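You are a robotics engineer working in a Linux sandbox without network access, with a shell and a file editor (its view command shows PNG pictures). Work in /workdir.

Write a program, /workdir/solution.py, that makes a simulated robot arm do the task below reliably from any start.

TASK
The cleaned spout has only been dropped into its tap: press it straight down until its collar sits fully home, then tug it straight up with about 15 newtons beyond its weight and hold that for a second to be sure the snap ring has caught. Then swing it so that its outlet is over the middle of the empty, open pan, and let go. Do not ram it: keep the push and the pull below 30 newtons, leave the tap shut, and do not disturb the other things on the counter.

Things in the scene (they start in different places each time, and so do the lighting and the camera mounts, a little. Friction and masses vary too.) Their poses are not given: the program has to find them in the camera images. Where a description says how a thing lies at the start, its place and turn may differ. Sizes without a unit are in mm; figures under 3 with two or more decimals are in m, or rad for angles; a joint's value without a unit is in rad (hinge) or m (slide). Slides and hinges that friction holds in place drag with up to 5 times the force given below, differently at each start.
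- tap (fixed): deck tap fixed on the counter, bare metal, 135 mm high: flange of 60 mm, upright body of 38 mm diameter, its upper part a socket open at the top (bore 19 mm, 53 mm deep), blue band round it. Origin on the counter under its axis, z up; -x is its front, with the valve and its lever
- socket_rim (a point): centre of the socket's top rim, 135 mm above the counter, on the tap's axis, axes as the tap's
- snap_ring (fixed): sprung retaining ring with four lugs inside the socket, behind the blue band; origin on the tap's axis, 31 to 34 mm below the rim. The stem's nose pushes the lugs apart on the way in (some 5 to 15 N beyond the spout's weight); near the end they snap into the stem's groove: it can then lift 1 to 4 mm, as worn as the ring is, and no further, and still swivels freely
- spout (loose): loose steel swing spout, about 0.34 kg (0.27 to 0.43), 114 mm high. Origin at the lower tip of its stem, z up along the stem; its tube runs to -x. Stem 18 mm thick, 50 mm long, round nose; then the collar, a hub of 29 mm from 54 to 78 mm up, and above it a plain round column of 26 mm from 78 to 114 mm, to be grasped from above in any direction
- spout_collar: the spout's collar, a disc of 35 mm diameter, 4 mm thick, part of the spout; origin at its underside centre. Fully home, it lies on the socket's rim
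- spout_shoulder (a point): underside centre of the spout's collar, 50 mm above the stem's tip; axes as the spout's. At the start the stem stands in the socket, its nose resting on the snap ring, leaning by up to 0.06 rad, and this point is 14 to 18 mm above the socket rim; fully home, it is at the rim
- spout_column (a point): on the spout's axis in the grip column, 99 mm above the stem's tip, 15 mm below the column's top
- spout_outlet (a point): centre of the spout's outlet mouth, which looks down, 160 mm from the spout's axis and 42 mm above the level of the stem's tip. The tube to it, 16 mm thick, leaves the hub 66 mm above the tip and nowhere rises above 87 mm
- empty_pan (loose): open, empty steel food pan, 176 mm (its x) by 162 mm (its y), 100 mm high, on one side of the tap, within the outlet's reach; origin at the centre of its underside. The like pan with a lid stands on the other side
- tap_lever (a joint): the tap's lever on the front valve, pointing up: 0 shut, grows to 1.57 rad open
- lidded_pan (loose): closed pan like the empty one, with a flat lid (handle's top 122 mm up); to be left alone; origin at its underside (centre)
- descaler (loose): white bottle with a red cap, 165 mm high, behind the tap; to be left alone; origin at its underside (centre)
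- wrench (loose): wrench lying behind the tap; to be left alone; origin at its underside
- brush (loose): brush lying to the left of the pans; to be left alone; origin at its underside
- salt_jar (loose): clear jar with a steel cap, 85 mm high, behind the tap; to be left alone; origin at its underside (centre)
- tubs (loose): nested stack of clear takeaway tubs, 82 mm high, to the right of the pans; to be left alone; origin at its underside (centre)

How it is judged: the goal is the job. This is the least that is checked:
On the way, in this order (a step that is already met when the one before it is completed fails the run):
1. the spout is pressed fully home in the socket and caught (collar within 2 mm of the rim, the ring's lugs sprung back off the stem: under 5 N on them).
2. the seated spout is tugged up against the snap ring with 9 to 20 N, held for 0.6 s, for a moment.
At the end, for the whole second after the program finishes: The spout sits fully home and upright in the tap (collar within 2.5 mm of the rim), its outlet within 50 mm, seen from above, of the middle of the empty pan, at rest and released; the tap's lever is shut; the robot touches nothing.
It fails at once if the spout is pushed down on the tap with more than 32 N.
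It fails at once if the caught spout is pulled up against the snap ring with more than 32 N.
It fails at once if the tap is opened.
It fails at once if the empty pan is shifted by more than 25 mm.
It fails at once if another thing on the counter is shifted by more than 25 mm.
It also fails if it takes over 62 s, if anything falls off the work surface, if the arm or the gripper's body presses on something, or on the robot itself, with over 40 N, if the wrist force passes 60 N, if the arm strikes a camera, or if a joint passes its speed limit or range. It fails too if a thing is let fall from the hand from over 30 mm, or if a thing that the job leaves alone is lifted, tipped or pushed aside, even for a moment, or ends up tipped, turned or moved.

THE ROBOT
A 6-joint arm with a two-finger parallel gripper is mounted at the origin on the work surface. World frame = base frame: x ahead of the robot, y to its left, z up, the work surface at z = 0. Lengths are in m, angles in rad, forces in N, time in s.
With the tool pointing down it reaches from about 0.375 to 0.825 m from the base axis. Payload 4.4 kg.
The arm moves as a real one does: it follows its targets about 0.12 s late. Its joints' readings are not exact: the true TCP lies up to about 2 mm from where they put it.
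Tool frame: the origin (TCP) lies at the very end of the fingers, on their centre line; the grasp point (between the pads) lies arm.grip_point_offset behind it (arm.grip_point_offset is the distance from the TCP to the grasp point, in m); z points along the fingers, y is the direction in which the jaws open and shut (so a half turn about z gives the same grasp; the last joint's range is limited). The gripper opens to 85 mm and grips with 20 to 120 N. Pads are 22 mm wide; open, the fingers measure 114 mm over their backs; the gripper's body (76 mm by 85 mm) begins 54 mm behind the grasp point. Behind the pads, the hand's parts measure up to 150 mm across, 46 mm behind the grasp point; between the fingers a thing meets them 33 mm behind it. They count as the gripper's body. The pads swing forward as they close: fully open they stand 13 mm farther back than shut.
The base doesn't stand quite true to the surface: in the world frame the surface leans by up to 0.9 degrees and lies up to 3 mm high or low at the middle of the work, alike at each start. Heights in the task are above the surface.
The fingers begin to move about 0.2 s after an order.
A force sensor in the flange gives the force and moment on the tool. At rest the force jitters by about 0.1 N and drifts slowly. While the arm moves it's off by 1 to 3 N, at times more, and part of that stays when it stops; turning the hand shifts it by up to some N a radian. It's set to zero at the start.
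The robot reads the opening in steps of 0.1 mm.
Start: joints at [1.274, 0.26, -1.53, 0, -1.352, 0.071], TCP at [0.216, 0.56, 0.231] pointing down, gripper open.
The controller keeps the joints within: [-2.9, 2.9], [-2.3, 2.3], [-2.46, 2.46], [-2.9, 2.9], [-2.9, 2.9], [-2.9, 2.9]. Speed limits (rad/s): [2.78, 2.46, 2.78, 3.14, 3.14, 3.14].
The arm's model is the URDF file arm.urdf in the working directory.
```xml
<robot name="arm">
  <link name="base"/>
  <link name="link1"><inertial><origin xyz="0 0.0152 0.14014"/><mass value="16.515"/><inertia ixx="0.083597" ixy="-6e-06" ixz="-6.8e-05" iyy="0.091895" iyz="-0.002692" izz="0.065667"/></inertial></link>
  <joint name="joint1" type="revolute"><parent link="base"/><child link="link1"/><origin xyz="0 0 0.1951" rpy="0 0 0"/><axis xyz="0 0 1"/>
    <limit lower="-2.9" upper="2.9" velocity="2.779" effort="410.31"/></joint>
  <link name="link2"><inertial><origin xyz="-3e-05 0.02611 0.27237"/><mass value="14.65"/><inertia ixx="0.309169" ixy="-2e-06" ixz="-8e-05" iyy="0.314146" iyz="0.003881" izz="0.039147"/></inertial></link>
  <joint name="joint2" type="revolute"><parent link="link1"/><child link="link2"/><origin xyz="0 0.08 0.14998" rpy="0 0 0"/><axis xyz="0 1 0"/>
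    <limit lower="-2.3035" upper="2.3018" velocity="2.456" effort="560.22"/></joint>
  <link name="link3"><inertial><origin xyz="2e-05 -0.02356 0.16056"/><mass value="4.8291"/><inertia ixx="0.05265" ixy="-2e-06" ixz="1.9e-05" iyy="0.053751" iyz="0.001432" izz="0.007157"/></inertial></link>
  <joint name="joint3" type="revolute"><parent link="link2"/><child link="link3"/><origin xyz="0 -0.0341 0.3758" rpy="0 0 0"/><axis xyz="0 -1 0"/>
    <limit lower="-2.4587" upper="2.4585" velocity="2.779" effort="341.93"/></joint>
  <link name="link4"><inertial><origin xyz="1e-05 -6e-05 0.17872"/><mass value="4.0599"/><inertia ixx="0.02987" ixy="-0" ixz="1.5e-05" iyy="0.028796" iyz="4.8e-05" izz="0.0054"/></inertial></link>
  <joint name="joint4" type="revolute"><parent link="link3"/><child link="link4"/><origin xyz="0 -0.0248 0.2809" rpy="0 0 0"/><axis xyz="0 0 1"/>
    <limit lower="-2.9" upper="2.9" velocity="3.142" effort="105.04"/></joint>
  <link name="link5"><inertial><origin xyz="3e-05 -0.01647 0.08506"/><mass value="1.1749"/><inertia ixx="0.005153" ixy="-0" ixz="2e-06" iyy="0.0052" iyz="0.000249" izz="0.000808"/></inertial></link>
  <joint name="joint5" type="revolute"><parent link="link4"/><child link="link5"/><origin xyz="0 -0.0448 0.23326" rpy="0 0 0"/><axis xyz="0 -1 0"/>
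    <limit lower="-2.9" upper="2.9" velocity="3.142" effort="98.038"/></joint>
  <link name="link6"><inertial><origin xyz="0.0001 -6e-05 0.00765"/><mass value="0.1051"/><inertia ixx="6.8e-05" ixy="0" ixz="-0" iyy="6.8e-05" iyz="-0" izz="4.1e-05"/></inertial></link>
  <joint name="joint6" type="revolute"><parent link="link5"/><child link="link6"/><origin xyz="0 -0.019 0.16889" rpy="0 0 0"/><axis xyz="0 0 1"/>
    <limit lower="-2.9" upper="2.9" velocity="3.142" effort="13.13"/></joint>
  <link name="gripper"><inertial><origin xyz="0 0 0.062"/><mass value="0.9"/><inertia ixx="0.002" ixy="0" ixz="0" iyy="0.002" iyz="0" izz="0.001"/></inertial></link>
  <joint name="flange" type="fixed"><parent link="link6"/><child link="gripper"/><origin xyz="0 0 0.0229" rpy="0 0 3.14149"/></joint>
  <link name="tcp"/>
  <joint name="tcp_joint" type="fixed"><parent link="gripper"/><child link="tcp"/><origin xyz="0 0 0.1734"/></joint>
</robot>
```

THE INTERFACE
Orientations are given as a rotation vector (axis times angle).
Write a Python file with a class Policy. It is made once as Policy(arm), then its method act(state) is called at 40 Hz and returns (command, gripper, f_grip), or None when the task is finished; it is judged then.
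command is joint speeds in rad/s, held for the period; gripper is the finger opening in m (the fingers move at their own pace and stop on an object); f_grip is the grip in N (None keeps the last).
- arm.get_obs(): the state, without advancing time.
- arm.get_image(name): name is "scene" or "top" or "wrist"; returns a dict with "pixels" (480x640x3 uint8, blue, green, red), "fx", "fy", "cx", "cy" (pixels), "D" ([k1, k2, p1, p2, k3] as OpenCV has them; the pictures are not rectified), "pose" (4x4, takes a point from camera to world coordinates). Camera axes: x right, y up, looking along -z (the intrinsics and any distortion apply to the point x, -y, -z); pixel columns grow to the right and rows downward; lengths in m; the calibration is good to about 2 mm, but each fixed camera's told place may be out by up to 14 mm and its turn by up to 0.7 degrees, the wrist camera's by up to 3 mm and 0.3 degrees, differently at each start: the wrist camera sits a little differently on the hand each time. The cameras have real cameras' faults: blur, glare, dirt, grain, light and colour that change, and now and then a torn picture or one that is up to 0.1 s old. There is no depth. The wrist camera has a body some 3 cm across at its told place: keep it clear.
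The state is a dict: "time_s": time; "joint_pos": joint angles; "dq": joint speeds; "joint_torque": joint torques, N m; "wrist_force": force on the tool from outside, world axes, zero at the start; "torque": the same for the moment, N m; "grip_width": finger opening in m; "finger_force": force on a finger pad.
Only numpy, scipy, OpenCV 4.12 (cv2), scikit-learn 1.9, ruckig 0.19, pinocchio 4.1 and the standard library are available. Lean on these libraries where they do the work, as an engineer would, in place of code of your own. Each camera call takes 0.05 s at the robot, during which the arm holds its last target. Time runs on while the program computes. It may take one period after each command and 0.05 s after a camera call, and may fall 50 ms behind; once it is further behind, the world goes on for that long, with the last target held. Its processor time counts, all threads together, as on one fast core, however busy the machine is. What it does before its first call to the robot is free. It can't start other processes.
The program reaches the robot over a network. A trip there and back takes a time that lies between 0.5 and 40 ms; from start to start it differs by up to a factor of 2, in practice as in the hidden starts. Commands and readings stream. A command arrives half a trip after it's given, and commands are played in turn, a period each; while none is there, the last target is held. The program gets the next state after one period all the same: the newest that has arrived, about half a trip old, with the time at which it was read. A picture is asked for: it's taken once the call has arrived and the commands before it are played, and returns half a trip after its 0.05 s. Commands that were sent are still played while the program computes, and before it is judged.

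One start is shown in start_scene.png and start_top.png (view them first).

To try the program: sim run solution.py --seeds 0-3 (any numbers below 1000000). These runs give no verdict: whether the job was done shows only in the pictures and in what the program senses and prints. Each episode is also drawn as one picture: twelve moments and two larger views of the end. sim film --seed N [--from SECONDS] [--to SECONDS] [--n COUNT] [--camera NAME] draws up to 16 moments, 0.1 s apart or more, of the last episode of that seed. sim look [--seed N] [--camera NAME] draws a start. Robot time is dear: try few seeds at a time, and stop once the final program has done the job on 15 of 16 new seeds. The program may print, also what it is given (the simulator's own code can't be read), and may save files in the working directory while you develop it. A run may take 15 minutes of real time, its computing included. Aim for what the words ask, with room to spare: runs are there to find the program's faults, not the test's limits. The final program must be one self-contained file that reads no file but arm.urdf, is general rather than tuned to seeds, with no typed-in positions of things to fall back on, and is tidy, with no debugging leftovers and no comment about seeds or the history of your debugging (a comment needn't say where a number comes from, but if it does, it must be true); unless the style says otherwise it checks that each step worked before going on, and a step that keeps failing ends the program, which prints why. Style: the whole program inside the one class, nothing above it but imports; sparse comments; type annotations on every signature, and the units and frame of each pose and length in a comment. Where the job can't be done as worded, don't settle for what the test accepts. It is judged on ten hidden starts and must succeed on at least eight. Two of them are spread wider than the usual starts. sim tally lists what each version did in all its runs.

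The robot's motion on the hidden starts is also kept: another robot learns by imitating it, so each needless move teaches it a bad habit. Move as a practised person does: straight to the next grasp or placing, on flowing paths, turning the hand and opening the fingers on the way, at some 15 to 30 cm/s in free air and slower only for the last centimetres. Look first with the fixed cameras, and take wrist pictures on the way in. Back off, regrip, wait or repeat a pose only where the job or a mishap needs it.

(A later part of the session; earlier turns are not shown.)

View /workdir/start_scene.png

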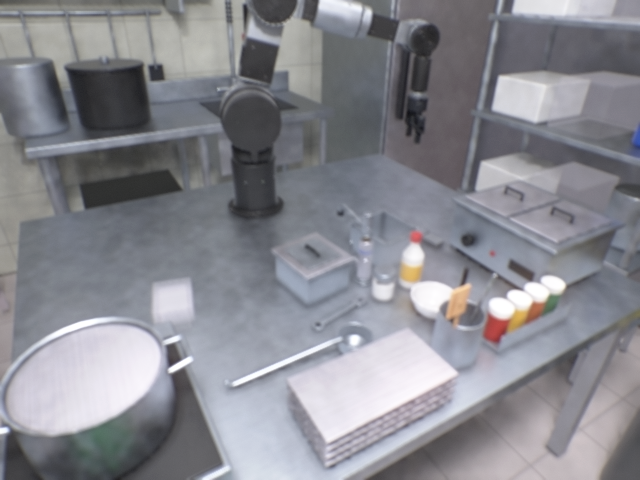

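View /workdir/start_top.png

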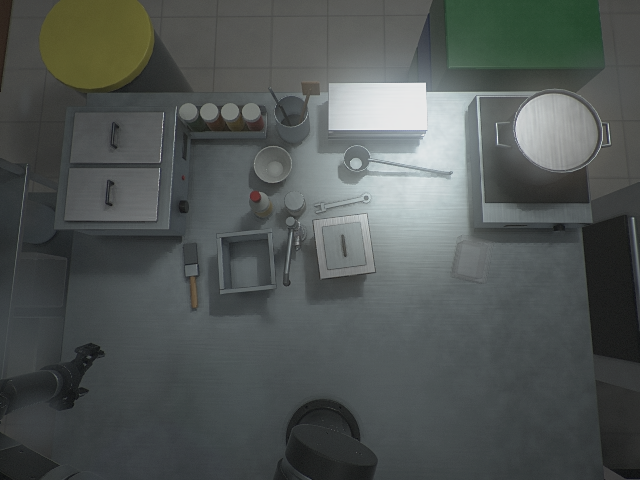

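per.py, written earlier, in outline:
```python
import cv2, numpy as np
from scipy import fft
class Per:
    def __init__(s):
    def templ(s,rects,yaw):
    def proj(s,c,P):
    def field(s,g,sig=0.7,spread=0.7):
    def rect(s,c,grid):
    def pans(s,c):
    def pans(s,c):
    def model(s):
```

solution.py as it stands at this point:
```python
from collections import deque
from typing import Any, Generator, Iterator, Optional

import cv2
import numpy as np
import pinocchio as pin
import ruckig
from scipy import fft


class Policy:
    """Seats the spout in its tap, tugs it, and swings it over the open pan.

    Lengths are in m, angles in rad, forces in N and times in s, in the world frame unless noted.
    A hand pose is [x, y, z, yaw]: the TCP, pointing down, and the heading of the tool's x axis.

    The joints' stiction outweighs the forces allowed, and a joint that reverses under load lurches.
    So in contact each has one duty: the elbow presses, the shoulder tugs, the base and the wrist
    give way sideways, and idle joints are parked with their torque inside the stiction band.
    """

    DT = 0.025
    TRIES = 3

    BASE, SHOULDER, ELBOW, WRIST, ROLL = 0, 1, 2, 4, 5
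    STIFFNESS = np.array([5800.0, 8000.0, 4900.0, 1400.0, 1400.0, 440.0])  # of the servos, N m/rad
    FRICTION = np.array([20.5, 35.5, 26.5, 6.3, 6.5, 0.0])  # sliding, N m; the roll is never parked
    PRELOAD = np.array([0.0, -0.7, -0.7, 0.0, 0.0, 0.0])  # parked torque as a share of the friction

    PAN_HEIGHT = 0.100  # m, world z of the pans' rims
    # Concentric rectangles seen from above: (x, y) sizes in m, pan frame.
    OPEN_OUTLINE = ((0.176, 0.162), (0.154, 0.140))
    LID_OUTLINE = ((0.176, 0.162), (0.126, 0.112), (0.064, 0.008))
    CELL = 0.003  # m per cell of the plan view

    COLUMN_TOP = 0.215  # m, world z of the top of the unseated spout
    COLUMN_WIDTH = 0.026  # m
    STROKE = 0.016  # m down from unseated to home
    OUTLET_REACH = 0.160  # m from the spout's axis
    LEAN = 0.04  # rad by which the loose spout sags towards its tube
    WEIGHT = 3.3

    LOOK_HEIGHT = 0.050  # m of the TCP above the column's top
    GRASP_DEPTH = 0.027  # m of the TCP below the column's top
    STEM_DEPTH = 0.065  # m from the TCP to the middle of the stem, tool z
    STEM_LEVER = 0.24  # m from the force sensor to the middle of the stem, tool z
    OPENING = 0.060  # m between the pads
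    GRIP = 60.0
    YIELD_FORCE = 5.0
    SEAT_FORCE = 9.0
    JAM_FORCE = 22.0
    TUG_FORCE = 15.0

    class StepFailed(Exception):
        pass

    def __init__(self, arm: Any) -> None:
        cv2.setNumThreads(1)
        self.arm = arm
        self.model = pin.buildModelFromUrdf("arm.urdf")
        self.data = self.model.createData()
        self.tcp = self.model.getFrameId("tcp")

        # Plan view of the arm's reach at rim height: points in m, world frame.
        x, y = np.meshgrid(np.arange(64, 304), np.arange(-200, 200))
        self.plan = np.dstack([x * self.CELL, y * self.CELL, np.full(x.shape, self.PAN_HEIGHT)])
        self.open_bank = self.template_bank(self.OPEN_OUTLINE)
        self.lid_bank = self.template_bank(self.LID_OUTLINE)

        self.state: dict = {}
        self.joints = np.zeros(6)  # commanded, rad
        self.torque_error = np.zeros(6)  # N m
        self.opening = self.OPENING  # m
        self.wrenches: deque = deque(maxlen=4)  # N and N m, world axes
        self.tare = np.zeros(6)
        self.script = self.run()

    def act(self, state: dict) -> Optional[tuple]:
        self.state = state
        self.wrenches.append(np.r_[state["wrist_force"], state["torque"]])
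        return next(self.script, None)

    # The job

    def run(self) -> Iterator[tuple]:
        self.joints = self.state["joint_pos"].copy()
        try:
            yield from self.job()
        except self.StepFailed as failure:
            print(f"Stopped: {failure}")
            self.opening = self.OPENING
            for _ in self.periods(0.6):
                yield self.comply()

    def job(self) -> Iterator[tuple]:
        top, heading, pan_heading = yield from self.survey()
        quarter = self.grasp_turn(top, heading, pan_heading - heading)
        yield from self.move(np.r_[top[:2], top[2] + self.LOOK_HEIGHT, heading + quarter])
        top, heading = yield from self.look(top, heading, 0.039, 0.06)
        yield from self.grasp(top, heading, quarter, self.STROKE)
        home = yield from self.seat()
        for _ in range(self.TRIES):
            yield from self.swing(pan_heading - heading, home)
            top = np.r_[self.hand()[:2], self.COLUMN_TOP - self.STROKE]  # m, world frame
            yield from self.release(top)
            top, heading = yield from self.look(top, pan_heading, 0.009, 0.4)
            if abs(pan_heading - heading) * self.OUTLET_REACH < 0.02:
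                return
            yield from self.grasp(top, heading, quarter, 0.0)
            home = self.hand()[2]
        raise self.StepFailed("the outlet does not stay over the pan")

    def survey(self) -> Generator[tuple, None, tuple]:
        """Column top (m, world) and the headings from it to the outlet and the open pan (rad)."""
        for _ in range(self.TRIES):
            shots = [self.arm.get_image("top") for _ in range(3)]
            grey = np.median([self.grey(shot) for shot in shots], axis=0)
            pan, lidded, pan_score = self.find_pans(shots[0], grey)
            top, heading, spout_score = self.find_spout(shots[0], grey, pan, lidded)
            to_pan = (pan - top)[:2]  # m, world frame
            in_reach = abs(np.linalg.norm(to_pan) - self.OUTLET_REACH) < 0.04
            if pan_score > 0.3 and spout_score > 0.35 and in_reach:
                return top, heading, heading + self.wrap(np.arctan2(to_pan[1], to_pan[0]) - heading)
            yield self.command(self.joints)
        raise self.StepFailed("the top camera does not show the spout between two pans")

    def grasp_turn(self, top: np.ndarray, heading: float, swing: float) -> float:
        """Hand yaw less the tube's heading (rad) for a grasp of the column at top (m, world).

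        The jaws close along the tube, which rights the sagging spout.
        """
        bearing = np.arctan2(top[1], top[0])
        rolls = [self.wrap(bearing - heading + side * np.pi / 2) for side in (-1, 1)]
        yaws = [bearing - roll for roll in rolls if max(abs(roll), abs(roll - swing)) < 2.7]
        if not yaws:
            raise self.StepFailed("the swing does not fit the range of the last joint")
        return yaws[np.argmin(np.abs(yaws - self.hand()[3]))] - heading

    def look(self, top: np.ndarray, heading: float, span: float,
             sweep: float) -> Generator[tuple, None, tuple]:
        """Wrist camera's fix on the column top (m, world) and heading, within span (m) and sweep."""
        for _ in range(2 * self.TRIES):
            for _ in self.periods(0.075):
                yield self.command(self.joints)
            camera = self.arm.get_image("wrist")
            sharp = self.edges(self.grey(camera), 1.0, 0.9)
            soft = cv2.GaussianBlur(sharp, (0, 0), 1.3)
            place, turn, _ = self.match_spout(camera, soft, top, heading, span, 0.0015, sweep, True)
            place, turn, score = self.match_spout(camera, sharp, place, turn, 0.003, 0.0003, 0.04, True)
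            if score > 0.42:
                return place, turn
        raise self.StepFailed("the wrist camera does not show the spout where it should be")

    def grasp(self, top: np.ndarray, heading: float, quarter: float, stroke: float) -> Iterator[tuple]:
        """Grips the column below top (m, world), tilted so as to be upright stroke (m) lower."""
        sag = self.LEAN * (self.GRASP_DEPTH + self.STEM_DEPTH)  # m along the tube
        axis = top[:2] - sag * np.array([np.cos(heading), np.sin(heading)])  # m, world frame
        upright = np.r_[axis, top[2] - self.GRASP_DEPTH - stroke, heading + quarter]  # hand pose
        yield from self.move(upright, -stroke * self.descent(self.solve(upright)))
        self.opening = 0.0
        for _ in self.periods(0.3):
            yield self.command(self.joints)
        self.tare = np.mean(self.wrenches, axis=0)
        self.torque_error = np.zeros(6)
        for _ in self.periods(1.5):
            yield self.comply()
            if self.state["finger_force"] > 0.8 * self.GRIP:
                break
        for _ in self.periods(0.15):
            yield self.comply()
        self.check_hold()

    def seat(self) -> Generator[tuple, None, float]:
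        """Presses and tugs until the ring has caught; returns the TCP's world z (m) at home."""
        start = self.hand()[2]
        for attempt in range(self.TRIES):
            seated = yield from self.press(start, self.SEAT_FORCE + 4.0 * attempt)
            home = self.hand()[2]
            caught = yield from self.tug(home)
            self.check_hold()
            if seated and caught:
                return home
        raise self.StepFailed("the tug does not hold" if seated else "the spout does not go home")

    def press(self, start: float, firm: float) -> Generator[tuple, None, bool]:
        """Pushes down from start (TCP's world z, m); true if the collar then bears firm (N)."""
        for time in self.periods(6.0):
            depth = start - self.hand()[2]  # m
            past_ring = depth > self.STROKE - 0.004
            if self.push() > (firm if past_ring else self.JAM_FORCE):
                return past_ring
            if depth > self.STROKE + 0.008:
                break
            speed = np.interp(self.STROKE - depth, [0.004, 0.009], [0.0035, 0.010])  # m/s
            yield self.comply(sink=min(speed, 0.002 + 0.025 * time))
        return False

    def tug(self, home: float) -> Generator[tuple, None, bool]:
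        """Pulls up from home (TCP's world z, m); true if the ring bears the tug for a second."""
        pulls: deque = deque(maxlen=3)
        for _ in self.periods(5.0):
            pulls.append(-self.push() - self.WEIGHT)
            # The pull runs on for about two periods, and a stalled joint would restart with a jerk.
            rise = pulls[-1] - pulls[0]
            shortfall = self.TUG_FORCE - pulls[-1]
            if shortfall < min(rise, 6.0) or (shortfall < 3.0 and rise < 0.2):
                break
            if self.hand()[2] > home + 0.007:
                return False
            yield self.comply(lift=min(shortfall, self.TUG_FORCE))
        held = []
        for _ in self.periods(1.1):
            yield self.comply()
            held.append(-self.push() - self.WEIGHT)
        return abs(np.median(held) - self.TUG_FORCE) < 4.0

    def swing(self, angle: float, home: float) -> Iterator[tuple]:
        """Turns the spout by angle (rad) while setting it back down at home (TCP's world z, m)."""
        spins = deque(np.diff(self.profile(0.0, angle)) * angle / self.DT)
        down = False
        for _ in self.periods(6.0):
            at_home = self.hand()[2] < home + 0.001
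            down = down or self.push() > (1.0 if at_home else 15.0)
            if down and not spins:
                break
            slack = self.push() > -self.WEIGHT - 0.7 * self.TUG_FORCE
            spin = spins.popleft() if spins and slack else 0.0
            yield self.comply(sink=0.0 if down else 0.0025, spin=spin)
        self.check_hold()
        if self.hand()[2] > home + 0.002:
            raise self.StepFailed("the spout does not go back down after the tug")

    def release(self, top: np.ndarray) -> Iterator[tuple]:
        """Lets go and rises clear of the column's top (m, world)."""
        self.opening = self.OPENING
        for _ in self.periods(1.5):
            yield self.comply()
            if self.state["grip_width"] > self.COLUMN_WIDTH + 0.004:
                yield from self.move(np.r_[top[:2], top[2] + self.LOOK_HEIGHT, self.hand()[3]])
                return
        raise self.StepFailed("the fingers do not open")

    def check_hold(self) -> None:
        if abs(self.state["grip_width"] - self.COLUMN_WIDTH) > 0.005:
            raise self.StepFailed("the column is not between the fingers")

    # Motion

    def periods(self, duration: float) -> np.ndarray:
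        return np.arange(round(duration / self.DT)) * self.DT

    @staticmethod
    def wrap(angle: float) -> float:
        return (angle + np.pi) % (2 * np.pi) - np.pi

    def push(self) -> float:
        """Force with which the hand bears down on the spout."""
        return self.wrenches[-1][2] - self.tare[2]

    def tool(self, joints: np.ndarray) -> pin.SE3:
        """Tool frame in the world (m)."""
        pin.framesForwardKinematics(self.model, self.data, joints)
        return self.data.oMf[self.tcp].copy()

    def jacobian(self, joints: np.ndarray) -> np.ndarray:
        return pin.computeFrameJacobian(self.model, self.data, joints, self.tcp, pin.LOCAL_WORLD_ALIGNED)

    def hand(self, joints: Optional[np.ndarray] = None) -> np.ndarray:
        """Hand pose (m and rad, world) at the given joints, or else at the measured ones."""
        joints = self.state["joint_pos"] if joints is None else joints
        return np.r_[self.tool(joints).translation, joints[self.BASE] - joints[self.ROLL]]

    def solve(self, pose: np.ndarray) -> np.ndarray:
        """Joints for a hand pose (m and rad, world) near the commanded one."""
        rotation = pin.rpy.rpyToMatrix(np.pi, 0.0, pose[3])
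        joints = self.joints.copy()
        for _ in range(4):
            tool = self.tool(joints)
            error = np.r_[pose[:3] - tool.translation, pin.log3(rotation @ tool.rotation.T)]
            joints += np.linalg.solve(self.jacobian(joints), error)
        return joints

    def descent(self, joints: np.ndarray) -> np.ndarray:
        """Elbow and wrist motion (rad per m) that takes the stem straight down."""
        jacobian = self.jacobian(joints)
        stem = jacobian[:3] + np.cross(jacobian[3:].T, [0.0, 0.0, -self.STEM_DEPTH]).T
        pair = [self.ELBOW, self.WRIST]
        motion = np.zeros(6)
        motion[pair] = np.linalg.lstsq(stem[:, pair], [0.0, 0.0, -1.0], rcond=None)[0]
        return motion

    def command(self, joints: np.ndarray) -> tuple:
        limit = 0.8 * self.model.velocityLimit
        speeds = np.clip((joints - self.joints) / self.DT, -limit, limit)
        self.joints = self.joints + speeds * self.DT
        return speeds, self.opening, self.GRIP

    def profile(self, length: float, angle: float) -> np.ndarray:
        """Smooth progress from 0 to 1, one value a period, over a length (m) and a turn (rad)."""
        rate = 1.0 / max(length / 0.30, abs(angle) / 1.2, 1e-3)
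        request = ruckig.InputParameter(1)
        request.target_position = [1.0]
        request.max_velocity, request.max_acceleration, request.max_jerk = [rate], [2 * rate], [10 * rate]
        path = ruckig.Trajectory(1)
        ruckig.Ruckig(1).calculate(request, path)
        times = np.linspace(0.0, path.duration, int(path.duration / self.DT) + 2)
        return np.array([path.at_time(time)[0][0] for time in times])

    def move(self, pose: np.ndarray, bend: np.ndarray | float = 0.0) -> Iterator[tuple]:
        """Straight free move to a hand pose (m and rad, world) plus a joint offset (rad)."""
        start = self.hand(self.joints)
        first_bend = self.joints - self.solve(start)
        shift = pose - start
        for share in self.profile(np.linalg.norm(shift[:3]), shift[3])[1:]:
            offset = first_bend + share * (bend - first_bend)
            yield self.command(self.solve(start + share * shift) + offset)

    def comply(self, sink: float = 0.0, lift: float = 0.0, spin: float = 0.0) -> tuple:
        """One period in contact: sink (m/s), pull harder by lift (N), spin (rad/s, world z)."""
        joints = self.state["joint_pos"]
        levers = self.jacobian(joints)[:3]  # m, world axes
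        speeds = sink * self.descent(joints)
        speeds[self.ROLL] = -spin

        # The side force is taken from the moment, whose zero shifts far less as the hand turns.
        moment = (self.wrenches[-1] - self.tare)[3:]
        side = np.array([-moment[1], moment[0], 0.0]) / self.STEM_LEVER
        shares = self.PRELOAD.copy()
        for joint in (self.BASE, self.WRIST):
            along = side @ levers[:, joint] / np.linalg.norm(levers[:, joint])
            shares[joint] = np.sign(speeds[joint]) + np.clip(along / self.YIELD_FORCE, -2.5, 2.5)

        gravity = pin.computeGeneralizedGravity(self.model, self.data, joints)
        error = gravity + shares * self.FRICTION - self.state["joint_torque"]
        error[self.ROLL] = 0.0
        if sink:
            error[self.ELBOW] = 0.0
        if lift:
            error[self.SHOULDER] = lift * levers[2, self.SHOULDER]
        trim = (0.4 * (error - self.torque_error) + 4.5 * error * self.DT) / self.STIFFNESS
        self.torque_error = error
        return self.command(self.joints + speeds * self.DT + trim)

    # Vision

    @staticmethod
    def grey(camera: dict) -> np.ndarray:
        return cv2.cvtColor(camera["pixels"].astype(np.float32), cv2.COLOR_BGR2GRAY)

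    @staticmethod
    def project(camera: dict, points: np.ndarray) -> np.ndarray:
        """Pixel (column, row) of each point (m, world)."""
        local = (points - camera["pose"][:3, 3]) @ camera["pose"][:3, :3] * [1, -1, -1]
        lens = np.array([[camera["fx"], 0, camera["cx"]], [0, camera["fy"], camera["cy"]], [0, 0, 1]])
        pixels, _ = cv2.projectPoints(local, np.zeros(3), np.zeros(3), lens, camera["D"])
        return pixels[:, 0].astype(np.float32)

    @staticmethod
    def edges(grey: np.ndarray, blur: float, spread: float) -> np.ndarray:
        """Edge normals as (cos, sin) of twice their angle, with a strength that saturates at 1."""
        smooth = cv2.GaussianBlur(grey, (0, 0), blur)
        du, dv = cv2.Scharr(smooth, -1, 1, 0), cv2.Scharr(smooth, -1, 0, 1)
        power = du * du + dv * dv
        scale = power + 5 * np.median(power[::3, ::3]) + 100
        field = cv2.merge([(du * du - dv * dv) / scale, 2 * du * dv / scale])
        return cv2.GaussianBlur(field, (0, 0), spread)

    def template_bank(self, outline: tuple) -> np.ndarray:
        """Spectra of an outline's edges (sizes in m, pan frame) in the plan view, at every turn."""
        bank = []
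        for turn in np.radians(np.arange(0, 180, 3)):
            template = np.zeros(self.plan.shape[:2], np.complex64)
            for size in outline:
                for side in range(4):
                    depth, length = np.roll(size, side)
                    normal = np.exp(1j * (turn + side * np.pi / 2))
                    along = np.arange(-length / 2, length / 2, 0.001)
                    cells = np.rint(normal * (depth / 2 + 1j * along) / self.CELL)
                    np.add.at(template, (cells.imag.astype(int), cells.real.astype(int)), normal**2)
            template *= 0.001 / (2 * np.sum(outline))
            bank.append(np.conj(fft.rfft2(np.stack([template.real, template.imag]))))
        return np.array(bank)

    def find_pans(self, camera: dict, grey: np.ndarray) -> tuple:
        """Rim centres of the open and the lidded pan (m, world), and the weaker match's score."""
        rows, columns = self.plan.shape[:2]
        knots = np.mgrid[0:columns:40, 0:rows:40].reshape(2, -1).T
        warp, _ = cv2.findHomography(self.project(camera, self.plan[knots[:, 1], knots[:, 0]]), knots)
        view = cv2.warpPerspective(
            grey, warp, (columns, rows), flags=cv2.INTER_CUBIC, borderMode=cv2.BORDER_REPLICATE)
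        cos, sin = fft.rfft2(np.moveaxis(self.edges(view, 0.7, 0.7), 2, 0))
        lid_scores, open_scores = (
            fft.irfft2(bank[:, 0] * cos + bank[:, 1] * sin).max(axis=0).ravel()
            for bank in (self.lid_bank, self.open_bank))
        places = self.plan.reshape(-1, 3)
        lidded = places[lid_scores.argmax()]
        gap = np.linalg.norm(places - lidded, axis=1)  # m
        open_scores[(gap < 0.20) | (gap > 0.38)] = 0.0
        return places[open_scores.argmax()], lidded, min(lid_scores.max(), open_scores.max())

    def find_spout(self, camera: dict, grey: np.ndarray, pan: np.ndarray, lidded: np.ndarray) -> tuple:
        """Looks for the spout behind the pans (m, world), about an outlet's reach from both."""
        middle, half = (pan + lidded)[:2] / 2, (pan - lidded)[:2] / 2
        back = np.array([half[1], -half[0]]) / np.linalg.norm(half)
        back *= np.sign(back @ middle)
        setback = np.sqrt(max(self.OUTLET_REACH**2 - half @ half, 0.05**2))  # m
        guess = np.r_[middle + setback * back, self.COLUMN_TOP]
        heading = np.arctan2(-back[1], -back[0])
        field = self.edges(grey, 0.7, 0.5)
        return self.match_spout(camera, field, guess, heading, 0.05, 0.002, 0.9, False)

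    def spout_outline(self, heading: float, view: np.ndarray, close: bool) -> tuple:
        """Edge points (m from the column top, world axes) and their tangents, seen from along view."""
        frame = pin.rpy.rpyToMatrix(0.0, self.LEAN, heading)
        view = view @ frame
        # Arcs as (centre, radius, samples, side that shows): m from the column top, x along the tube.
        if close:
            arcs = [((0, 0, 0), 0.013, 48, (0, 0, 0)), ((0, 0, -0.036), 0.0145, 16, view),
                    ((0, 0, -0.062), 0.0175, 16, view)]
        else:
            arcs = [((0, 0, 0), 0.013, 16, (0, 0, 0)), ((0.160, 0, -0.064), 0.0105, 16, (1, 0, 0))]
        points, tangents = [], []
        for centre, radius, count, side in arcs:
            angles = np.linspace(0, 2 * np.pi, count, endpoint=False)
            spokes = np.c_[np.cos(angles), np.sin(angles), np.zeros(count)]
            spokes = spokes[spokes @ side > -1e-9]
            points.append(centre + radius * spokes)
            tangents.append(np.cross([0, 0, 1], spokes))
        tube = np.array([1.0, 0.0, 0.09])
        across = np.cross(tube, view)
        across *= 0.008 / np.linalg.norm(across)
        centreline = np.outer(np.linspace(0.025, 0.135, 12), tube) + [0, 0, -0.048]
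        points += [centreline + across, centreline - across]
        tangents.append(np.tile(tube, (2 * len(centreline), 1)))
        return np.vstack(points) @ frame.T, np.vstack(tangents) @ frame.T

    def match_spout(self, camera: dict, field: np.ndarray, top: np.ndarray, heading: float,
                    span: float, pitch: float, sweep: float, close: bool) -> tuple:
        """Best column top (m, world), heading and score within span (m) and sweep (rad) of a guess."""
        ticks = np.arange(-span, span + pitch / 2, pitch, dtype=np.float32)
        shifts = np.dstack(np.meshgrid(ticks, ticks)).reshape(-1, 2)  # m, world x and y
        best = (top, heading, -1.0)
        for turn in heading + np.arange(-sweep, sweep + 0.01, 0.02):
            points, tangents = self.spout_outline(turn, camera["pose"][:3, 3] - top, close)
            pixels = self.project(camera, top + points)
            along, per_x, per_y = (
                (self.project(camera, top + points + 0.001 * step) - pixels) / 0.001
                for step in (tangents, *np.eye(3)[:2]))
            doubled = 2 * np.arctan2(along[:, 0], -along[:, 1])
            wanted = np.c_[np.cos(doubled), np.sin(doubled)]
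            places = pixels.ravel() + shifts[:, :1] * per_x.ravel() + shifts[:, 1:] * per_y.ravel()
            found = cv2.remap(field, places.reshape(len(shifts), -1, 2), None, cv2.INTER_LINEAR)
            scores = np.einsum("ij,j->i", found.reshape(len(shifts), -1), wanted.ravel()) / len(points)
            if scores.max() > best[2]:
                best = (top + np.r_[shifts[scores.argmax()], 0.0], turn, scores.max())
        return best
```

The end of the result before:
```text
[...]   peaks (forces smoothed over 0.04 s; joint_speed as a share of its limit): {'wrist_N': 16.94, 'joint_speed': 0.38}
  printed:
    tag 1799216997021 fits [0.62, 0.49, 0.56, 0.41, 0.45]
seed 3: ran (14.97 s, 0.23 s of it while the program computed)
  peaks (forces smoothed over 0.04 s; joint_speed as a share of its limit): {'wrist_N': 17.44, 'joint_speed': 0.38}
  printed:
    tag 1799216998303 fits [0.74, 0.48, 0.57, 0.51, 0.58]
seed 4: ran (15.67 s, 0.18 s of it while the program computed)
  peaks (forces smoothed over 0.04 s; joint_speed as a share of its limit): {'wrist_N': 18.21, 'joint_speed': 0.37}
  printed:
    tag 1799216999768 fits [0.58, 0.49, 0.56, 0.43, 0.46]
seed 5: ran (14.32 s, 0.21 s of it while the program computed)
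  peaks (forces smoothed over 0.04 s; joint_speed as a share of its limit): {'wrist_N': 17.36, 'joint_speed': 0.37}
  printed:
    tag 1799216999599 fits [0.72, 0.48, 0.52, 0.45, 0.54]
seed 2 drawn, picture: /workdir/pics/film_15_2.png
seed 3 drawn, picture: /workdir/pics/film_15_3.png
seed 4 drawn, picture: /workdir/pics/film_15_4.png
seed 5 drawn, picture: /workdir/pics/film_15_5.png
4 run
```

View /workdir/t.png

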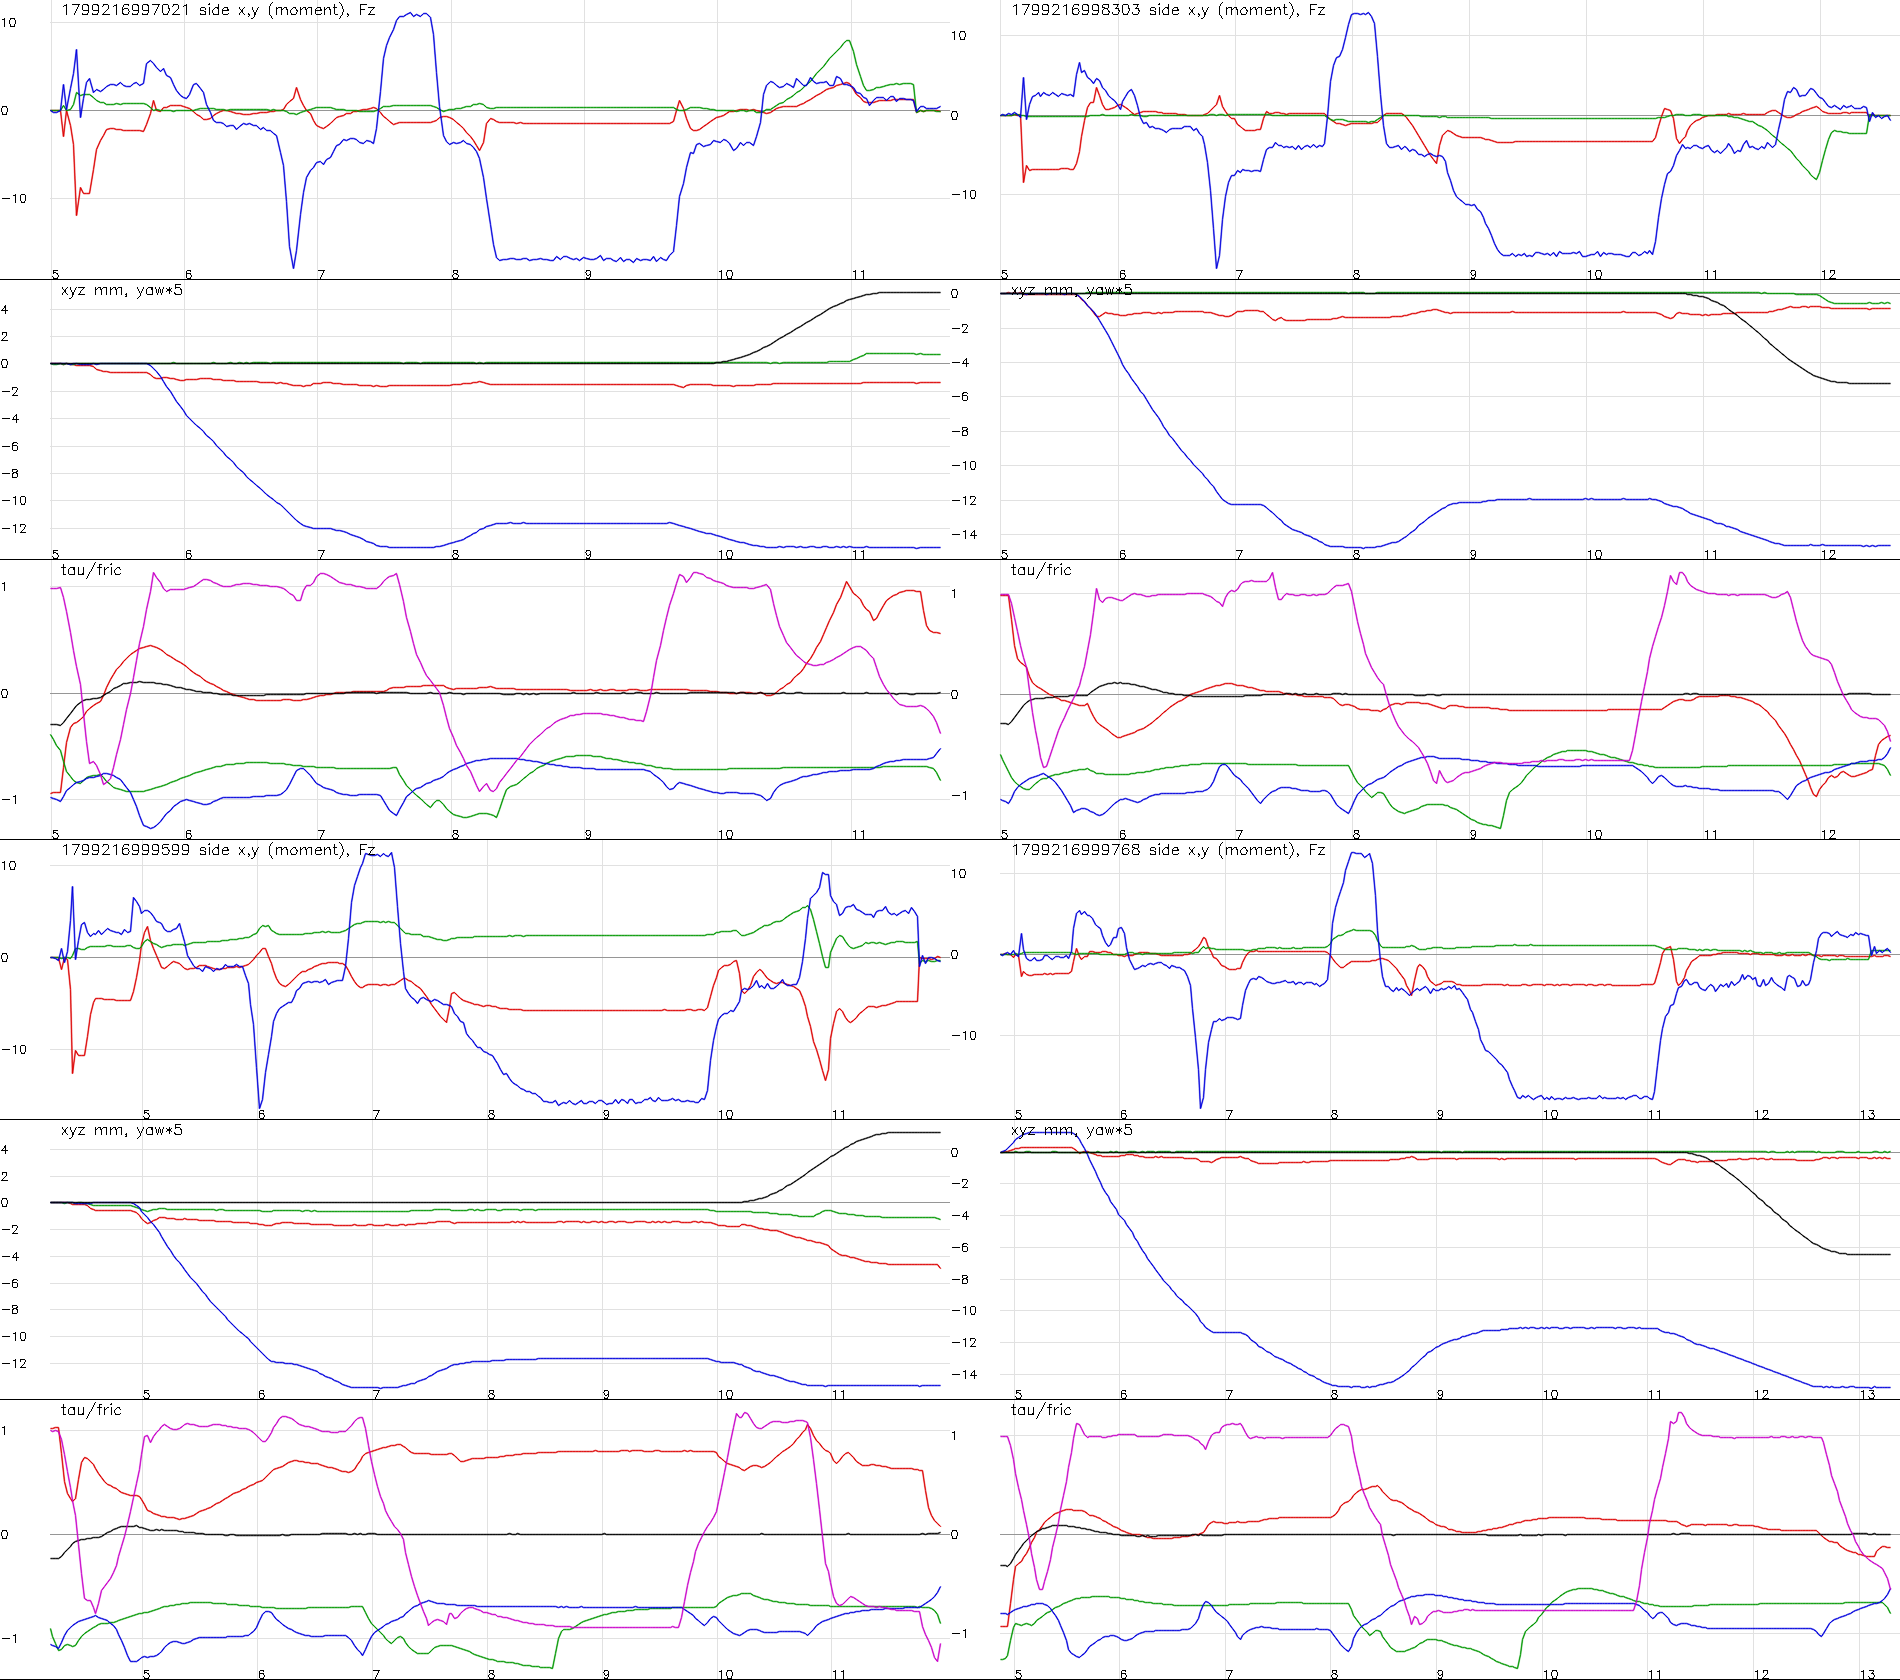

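```bash
cd /workdir; cat > edit2.py <<'E'
s=open('solution.py').read()
def R(a,b):
    global s
    assert s.count(a)==1,a
    s=s.replace(a,b)
R("COLUMN_TOP = 0.215","COLUMN_TOP = 0.214");R("STROKE = 0.016","STROKE = 0.015");R("LEAN = 0.04 ","LEAN = 0.028 ")
R("[0.004, 0.009], [0.0035","[0.003, 0.008], [0.0035")
R("if shortfall < min(rise, 6.0) or (shortfall < 3.0 and rise < 0.2):","if shortfall < min(0.8 * rise, 5.0) or (shortfall < 1.5 and rise < 0.1):")
R("lift=min(shortfall, self.TUG_FORCE)","lift=min(shortfall + 2.0, self.TUG_FORCE)")
R("""        yield from self.grasp(top, heading, quarter, self.STROKE)""","""        heading = yield from self.grasp(top, heading, quarter, self.STROKE)""")
R("""            yield from self.grasp(top, heading, quarter, 0.0)""","""            heading = yield from self.grasp(top, heading, quarter, 0.0)""")
R('''within span (m) and sweep."""
''','''within span (m) and sweep."""
        previous = np.full(3, np.inf)  # m, world frame
''')
R("""            if score > 0.42:
                return place, turn
""","""            # A weak match counts only when a second picture bears it out.
            if score > 0.44 or (score > 0.3 and np.linalg.norm(place - previous) < 0.002):
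                return place, turn
            previous = place
""")
a=s.index("    def grasp(self");b=s.index("    def seat(")
s=s[:a]+'''    def grasp(self, top: np.ndarray, heading: float, quarter: float,
              stroke: float) -> Generator[tuple, None, float]:
        """Grips the column below top (m, world) and returns the tube's heading (rad).

        The hand is tilted a little, so that it comes upright on sinking by stroke (m).
        """
        sag = self.LEAN * (self.GRASP_DEPTH + self.STEM_DEPTH)  # m along the tube
        for _ in range(self.TRIES):
            axis = top[:2] - sag * np.array([np.cos(heading), np.sin(heading)])  # m, world frame
            upright = np.r_[axis, top[2] - self.GRASP_DEPTH - stroke, heading + quarter]  # m, rad, world
            yield from self.move(upright, -stroke * self.descent(self.solve(upright)))
            yield from self.close()
            if self.holding():
                return heading
            yield from self.release(top)
            top, heading = yield from self.look(top, heading, 0.039, 0.2)
        raise self.StepFailed("the fingers keep missing the column")

    def close(self) -> Iterator[tuple]:
        """Shuts the fingers, taring the force sensor just before they touch."""
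        self.opening = 0.0
        for _ in self.periods(0.3):
            yield self.command(self.joints)
        self.tare = np.mean(self.wrenches, axis=0)
        self.torque_error = np.zeros(6)
        for _ in self.periods(1.5):
            yield self.comply()
            if self.state["finger_force"] > 0.8 * self.GRIP:
                break
        for _ in self.periods(0.15):
            yield self.comply()

'''+s[b:]
R("""            self.check_hold()
            if seated""","""            if not self.holding():
                raise self.StepFailed("the column slipped out of the fingers")
            if seated""")
R("""        self.check_hold()
        if self.hand()""","""        if self.hand()""")
R("""    def check_hold(self) -> None:
        if abs(self.state["grip_width"] - self.COLUMN_WIDTH) > 0.005:
            raise self.StepFailed("the column is not between the fingers")
""","""    def holding(self) -> bool:
        return abs(self.state["grip_width"] - self.COLUMN_WIDTH) < 0.004
""")
R("        start = self.hand()[2]\n","        start = self.hand()[2]  # m, world z\n")
R("        start = self.hand(self.joints)\n","        start = self.hand(self.joints)  # m and rad, world frame\n")
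open('solution.py','w').write(s)
E
python3 edit2.py; cat > t3.py <<'E'
from solution import *
from per import Per
import pickle,glob
np.set_printoptions(precision=2,suppress=True,linewidth=200)
s=Policy(None);P=Per();rng=np.random.default_rng(0)
c=pickle.load(open(sorted(glob.glob('data/c0*'))[0],'rb'))['top'];c['pose'][2,3]=1.27
R=[]
for f in sorted(glob.glob('tops/*')):
    c['pixels']=cv2.imread(f);o=P.pans(c);C,y,_=P.spout(c,o)
    for nz in(0,4):
        g=s.grey(c)+rng.normal(0,nz,(480,640)).astype('f4');a,b,ps=s.find_pans(c,g);top,h,ss=s.find_spout(c,g,a,b)
        r=[nz,1e3*np.linalg.norm(a[:2]-o['open'][:2]),1e3*np.linalg.norm(top-C),abs(s.wrap(h-y)),ps,ss];R.append(r)
        if r[1]>8 or r[2]>8 or r[3]>.05:print(f,np.array(r))
R=np.array(R)
for k in(0,1):print(R[k::2].max(0),R[k::2].min(0))
for f in sorted(glob.glob('data/r_*')):
    d=pickle.load(open(f,'rb'));c=[c for n,c in d['ims'] if n=='wrist'][0];top,h,_=d['fits'][0];out=[]
    for nz,bl in((0,0),(5,0),(10,0),(3,1.5),(6,2)):
        g=s.grey(c);g=cv2.GaussianBlur(g,(0,0),bl) if bl else g;g=g+rng.normal(0,nz,g.shape).astype('f4')
        sh=s.edges(g,1,.9);p,t,_=s.match_spout(c,cv2.GaussianBlur(sh,(0,0),1.3),top,h,.039,.0015,.06,True);p,t,sc=s.match_spout(c,sh,p,t,.003,.0003,.04,True)
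        out+=[sc,1e3*np.linalg.norm(p-d['fits'][2][0])]
    print(np.array(out),(d['fits'][2][0]-top)*1e3)
E
python3 t3.py
```

```text
tops/143.png [  4.   429.2  688.33   0.05   0.29   0.39]
[0.   6.08 4.52 0.03 0.78 0.78] [0.   1.   1.01 0.   0.43 0.45]
[  4.   429.2  688.33   0.05   0.71   0.72] [4.   1.   1.01 0.   0.29 0.39]
[0.67 0.   0.63 0.   0.55 0.   0.62 0.3  0.5  0.3 ] [-1.2 -0.6  0. ]
[0.65 0.3  0.53 0.42 0.44 0.42 0.53 0.3  0.37 0.42] [  8.1 -14.4   0. ]
[0.66 0.   0.62 0.   0.53 0.   0.62 0.3  0.49 0.67] [-1.2 -0.6  0. ]
[0.56 0.3  0.52 0.42 0.44 0.42 0.56 0.42 0.46 0.42] [-6.6 -3.9  0. ]
[0.57 0.3  0.51 0.3  0.42 0.3  0.54 0.42 0.42 0.  ] [0.9 9.6 0. ]
[0.53 0.   0.45 1.9  0.36 1.53 0.49 0.3  0.37 0.67] [1.8 6.3 0. ]
[0.56 0.   0.51 0.   0.37 0.3  0.49 0.3  0.35 0.42] [14.4 -2.1  0. ]
```

```bash
cd /workdir; for s in $(seq 180 259); do p=$(sim look --seed $s --camera top | sed 's/picture: //'); mv $p tops/$s.png; done; cat > t4.py <<'E'
from solution import *
import pickle,glob
np.set_printoptions(precision=3,suppress=True,linewidth=200)
s=Policy(None);rng=np.random.default_rng(0)
c=pickle.load(open(sorted(glob.glob('data/c0*'))[0],'rb'))['top'];c['pose'][2,3]=1.27
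H=(0.064,0.008)
banks={1:s.lid_bank,3:s.template_bank(s.LID_OUTLINE+(H,H)),5:s.template_bank(s.LID_OUTLINE+(H,)*4)}
rows,columns=s.plan.shape[:2];knots=np.mgrid[0:columns:40,0:rows:40].reshape(2,-1).T
warp,_=cv2.findHomography(s.project(c,s.plan[knots[:,1],knots[:,0]]),knots)
M={};fs=sorted(glob.glob('tops/*'))
for f in fs:
  c['pixels']=cv2.imread(f);ref=None
  for nz in(0,4):
    g=s.grey(c)+rng.normal(0,nz,(480,640)).astype('f4')
    v=cv2.warpPerspective(g,warp,(columns,rows),flags=cv2.INTER_CUBIC,borderMode=cv2.BORDER_REPLICATE);cs,sn=fft.rfft2(np.moveaxis(s.edges(v,.7,.7),2,0))
    def pk(b):
        S=fft.irfft2(b[:,0]*cs+b[:,1]*sn).max(0);k=S==cv2.dilate(S,np.ones((15,15)));return s.plan[k],S[k]
    po,so=pk(s.open_bank)
    for w,b in banks.items():
        pl,sl=pk(b);gap=np.linalg.norm(po[:,None]-pl,axis=2);S=(so[:,None]+sl)*((gap>.2)&(gap<.36));i,j=np.unravel_index(S.argmax(),S.shape)
        if ref is None:ref=po[i],pl[j]
        ok=(np.linalg.norm(po-ref[0],axis=1)<.02)[:,None]&(np.linalg.norm(pl-ref[1],axis=1)<.04)
        M.setdefault((w,nz),[]).append((S*ok).max()-S[~ok].max())
        ok=(np.linalg.norm(po-ref[0],axis=1)<.1)[:,None]&(np.linalg.norm(pl-ref[1],axis=1)<.1)
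        M.setdefault((w,nz,'gross'),[]).append((S*ok).max()-S[~ok].max())
for k,v in M.items():i=np.argsort(v)[:6];print(k,np.array(v)[i],[fs[a][5:8] for a in i],np.median(v))
E
python3 t4.py
```

```text
(1, 0) [0.003 0.046 0.048 0.069 0.077 0.09 ] ['211', '107', '160', '252', '180', '131'] 0.26780477
(1, 0, 'gross') [0.022 0.098 0.12  0.125 0.13  0.135] ['211', '225', '141', '131', '190', '244'] 0.29296088
(3, 0) [0.003 0.046 0.048 0.069 0.077 0.09 ] ['211', '107', '160', '252', '180', '131'] 0.2673598
(3, 0, 'gross') [0.022 0.098 0.12  0.125 0.13  0.135] ['211', '225', '141', '131', '190', '244'] 0.30766106
(5, 0) [0.003 0.046 0.048 0.069 0.077 0.09 ] ['211', '107', '160', '252', '180', '131'] 0.2574787
(5, 0, 'gross') [0.022 0.098 0.117 0.12  0.125 0.13 ] ['211', '225', '149', '141', '131', '190'] 0.29370713
(1, 4) [-0.011  0.009  0.011  0.041  0.046  0.051] ['211', '225', '107', '160', '252', '203'] 0.23841113
(1, 4, 'gross') [-0.011  0.009  0.069  0.082  0.083  0.086] ['211', '225', '141', '131', '252', '123'] 0.2645563
(3, 4) [-0.011  0.009  0.011  0.041  0.046  0.051] ['211', '225', '107', '160', '252', '203'] 0.24426582
(3, 4, 'gross') [-0.011  0.009  0.069  0.082  0.083  0.088] ['211', '225', '141', '131', '252', '190'] 0.27672192
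(5, 4) [-0.011  0.009  0.011  0.041  0.046  0.051] ['211', '225', '107', '160', '252', '203'] 0.23358664
(5, 4, 'gross') [-0.011  0.009  0.069  0.082  0.083  0.088] ['211', '225', '141', '131', '252', '190'] 0.2685877
```

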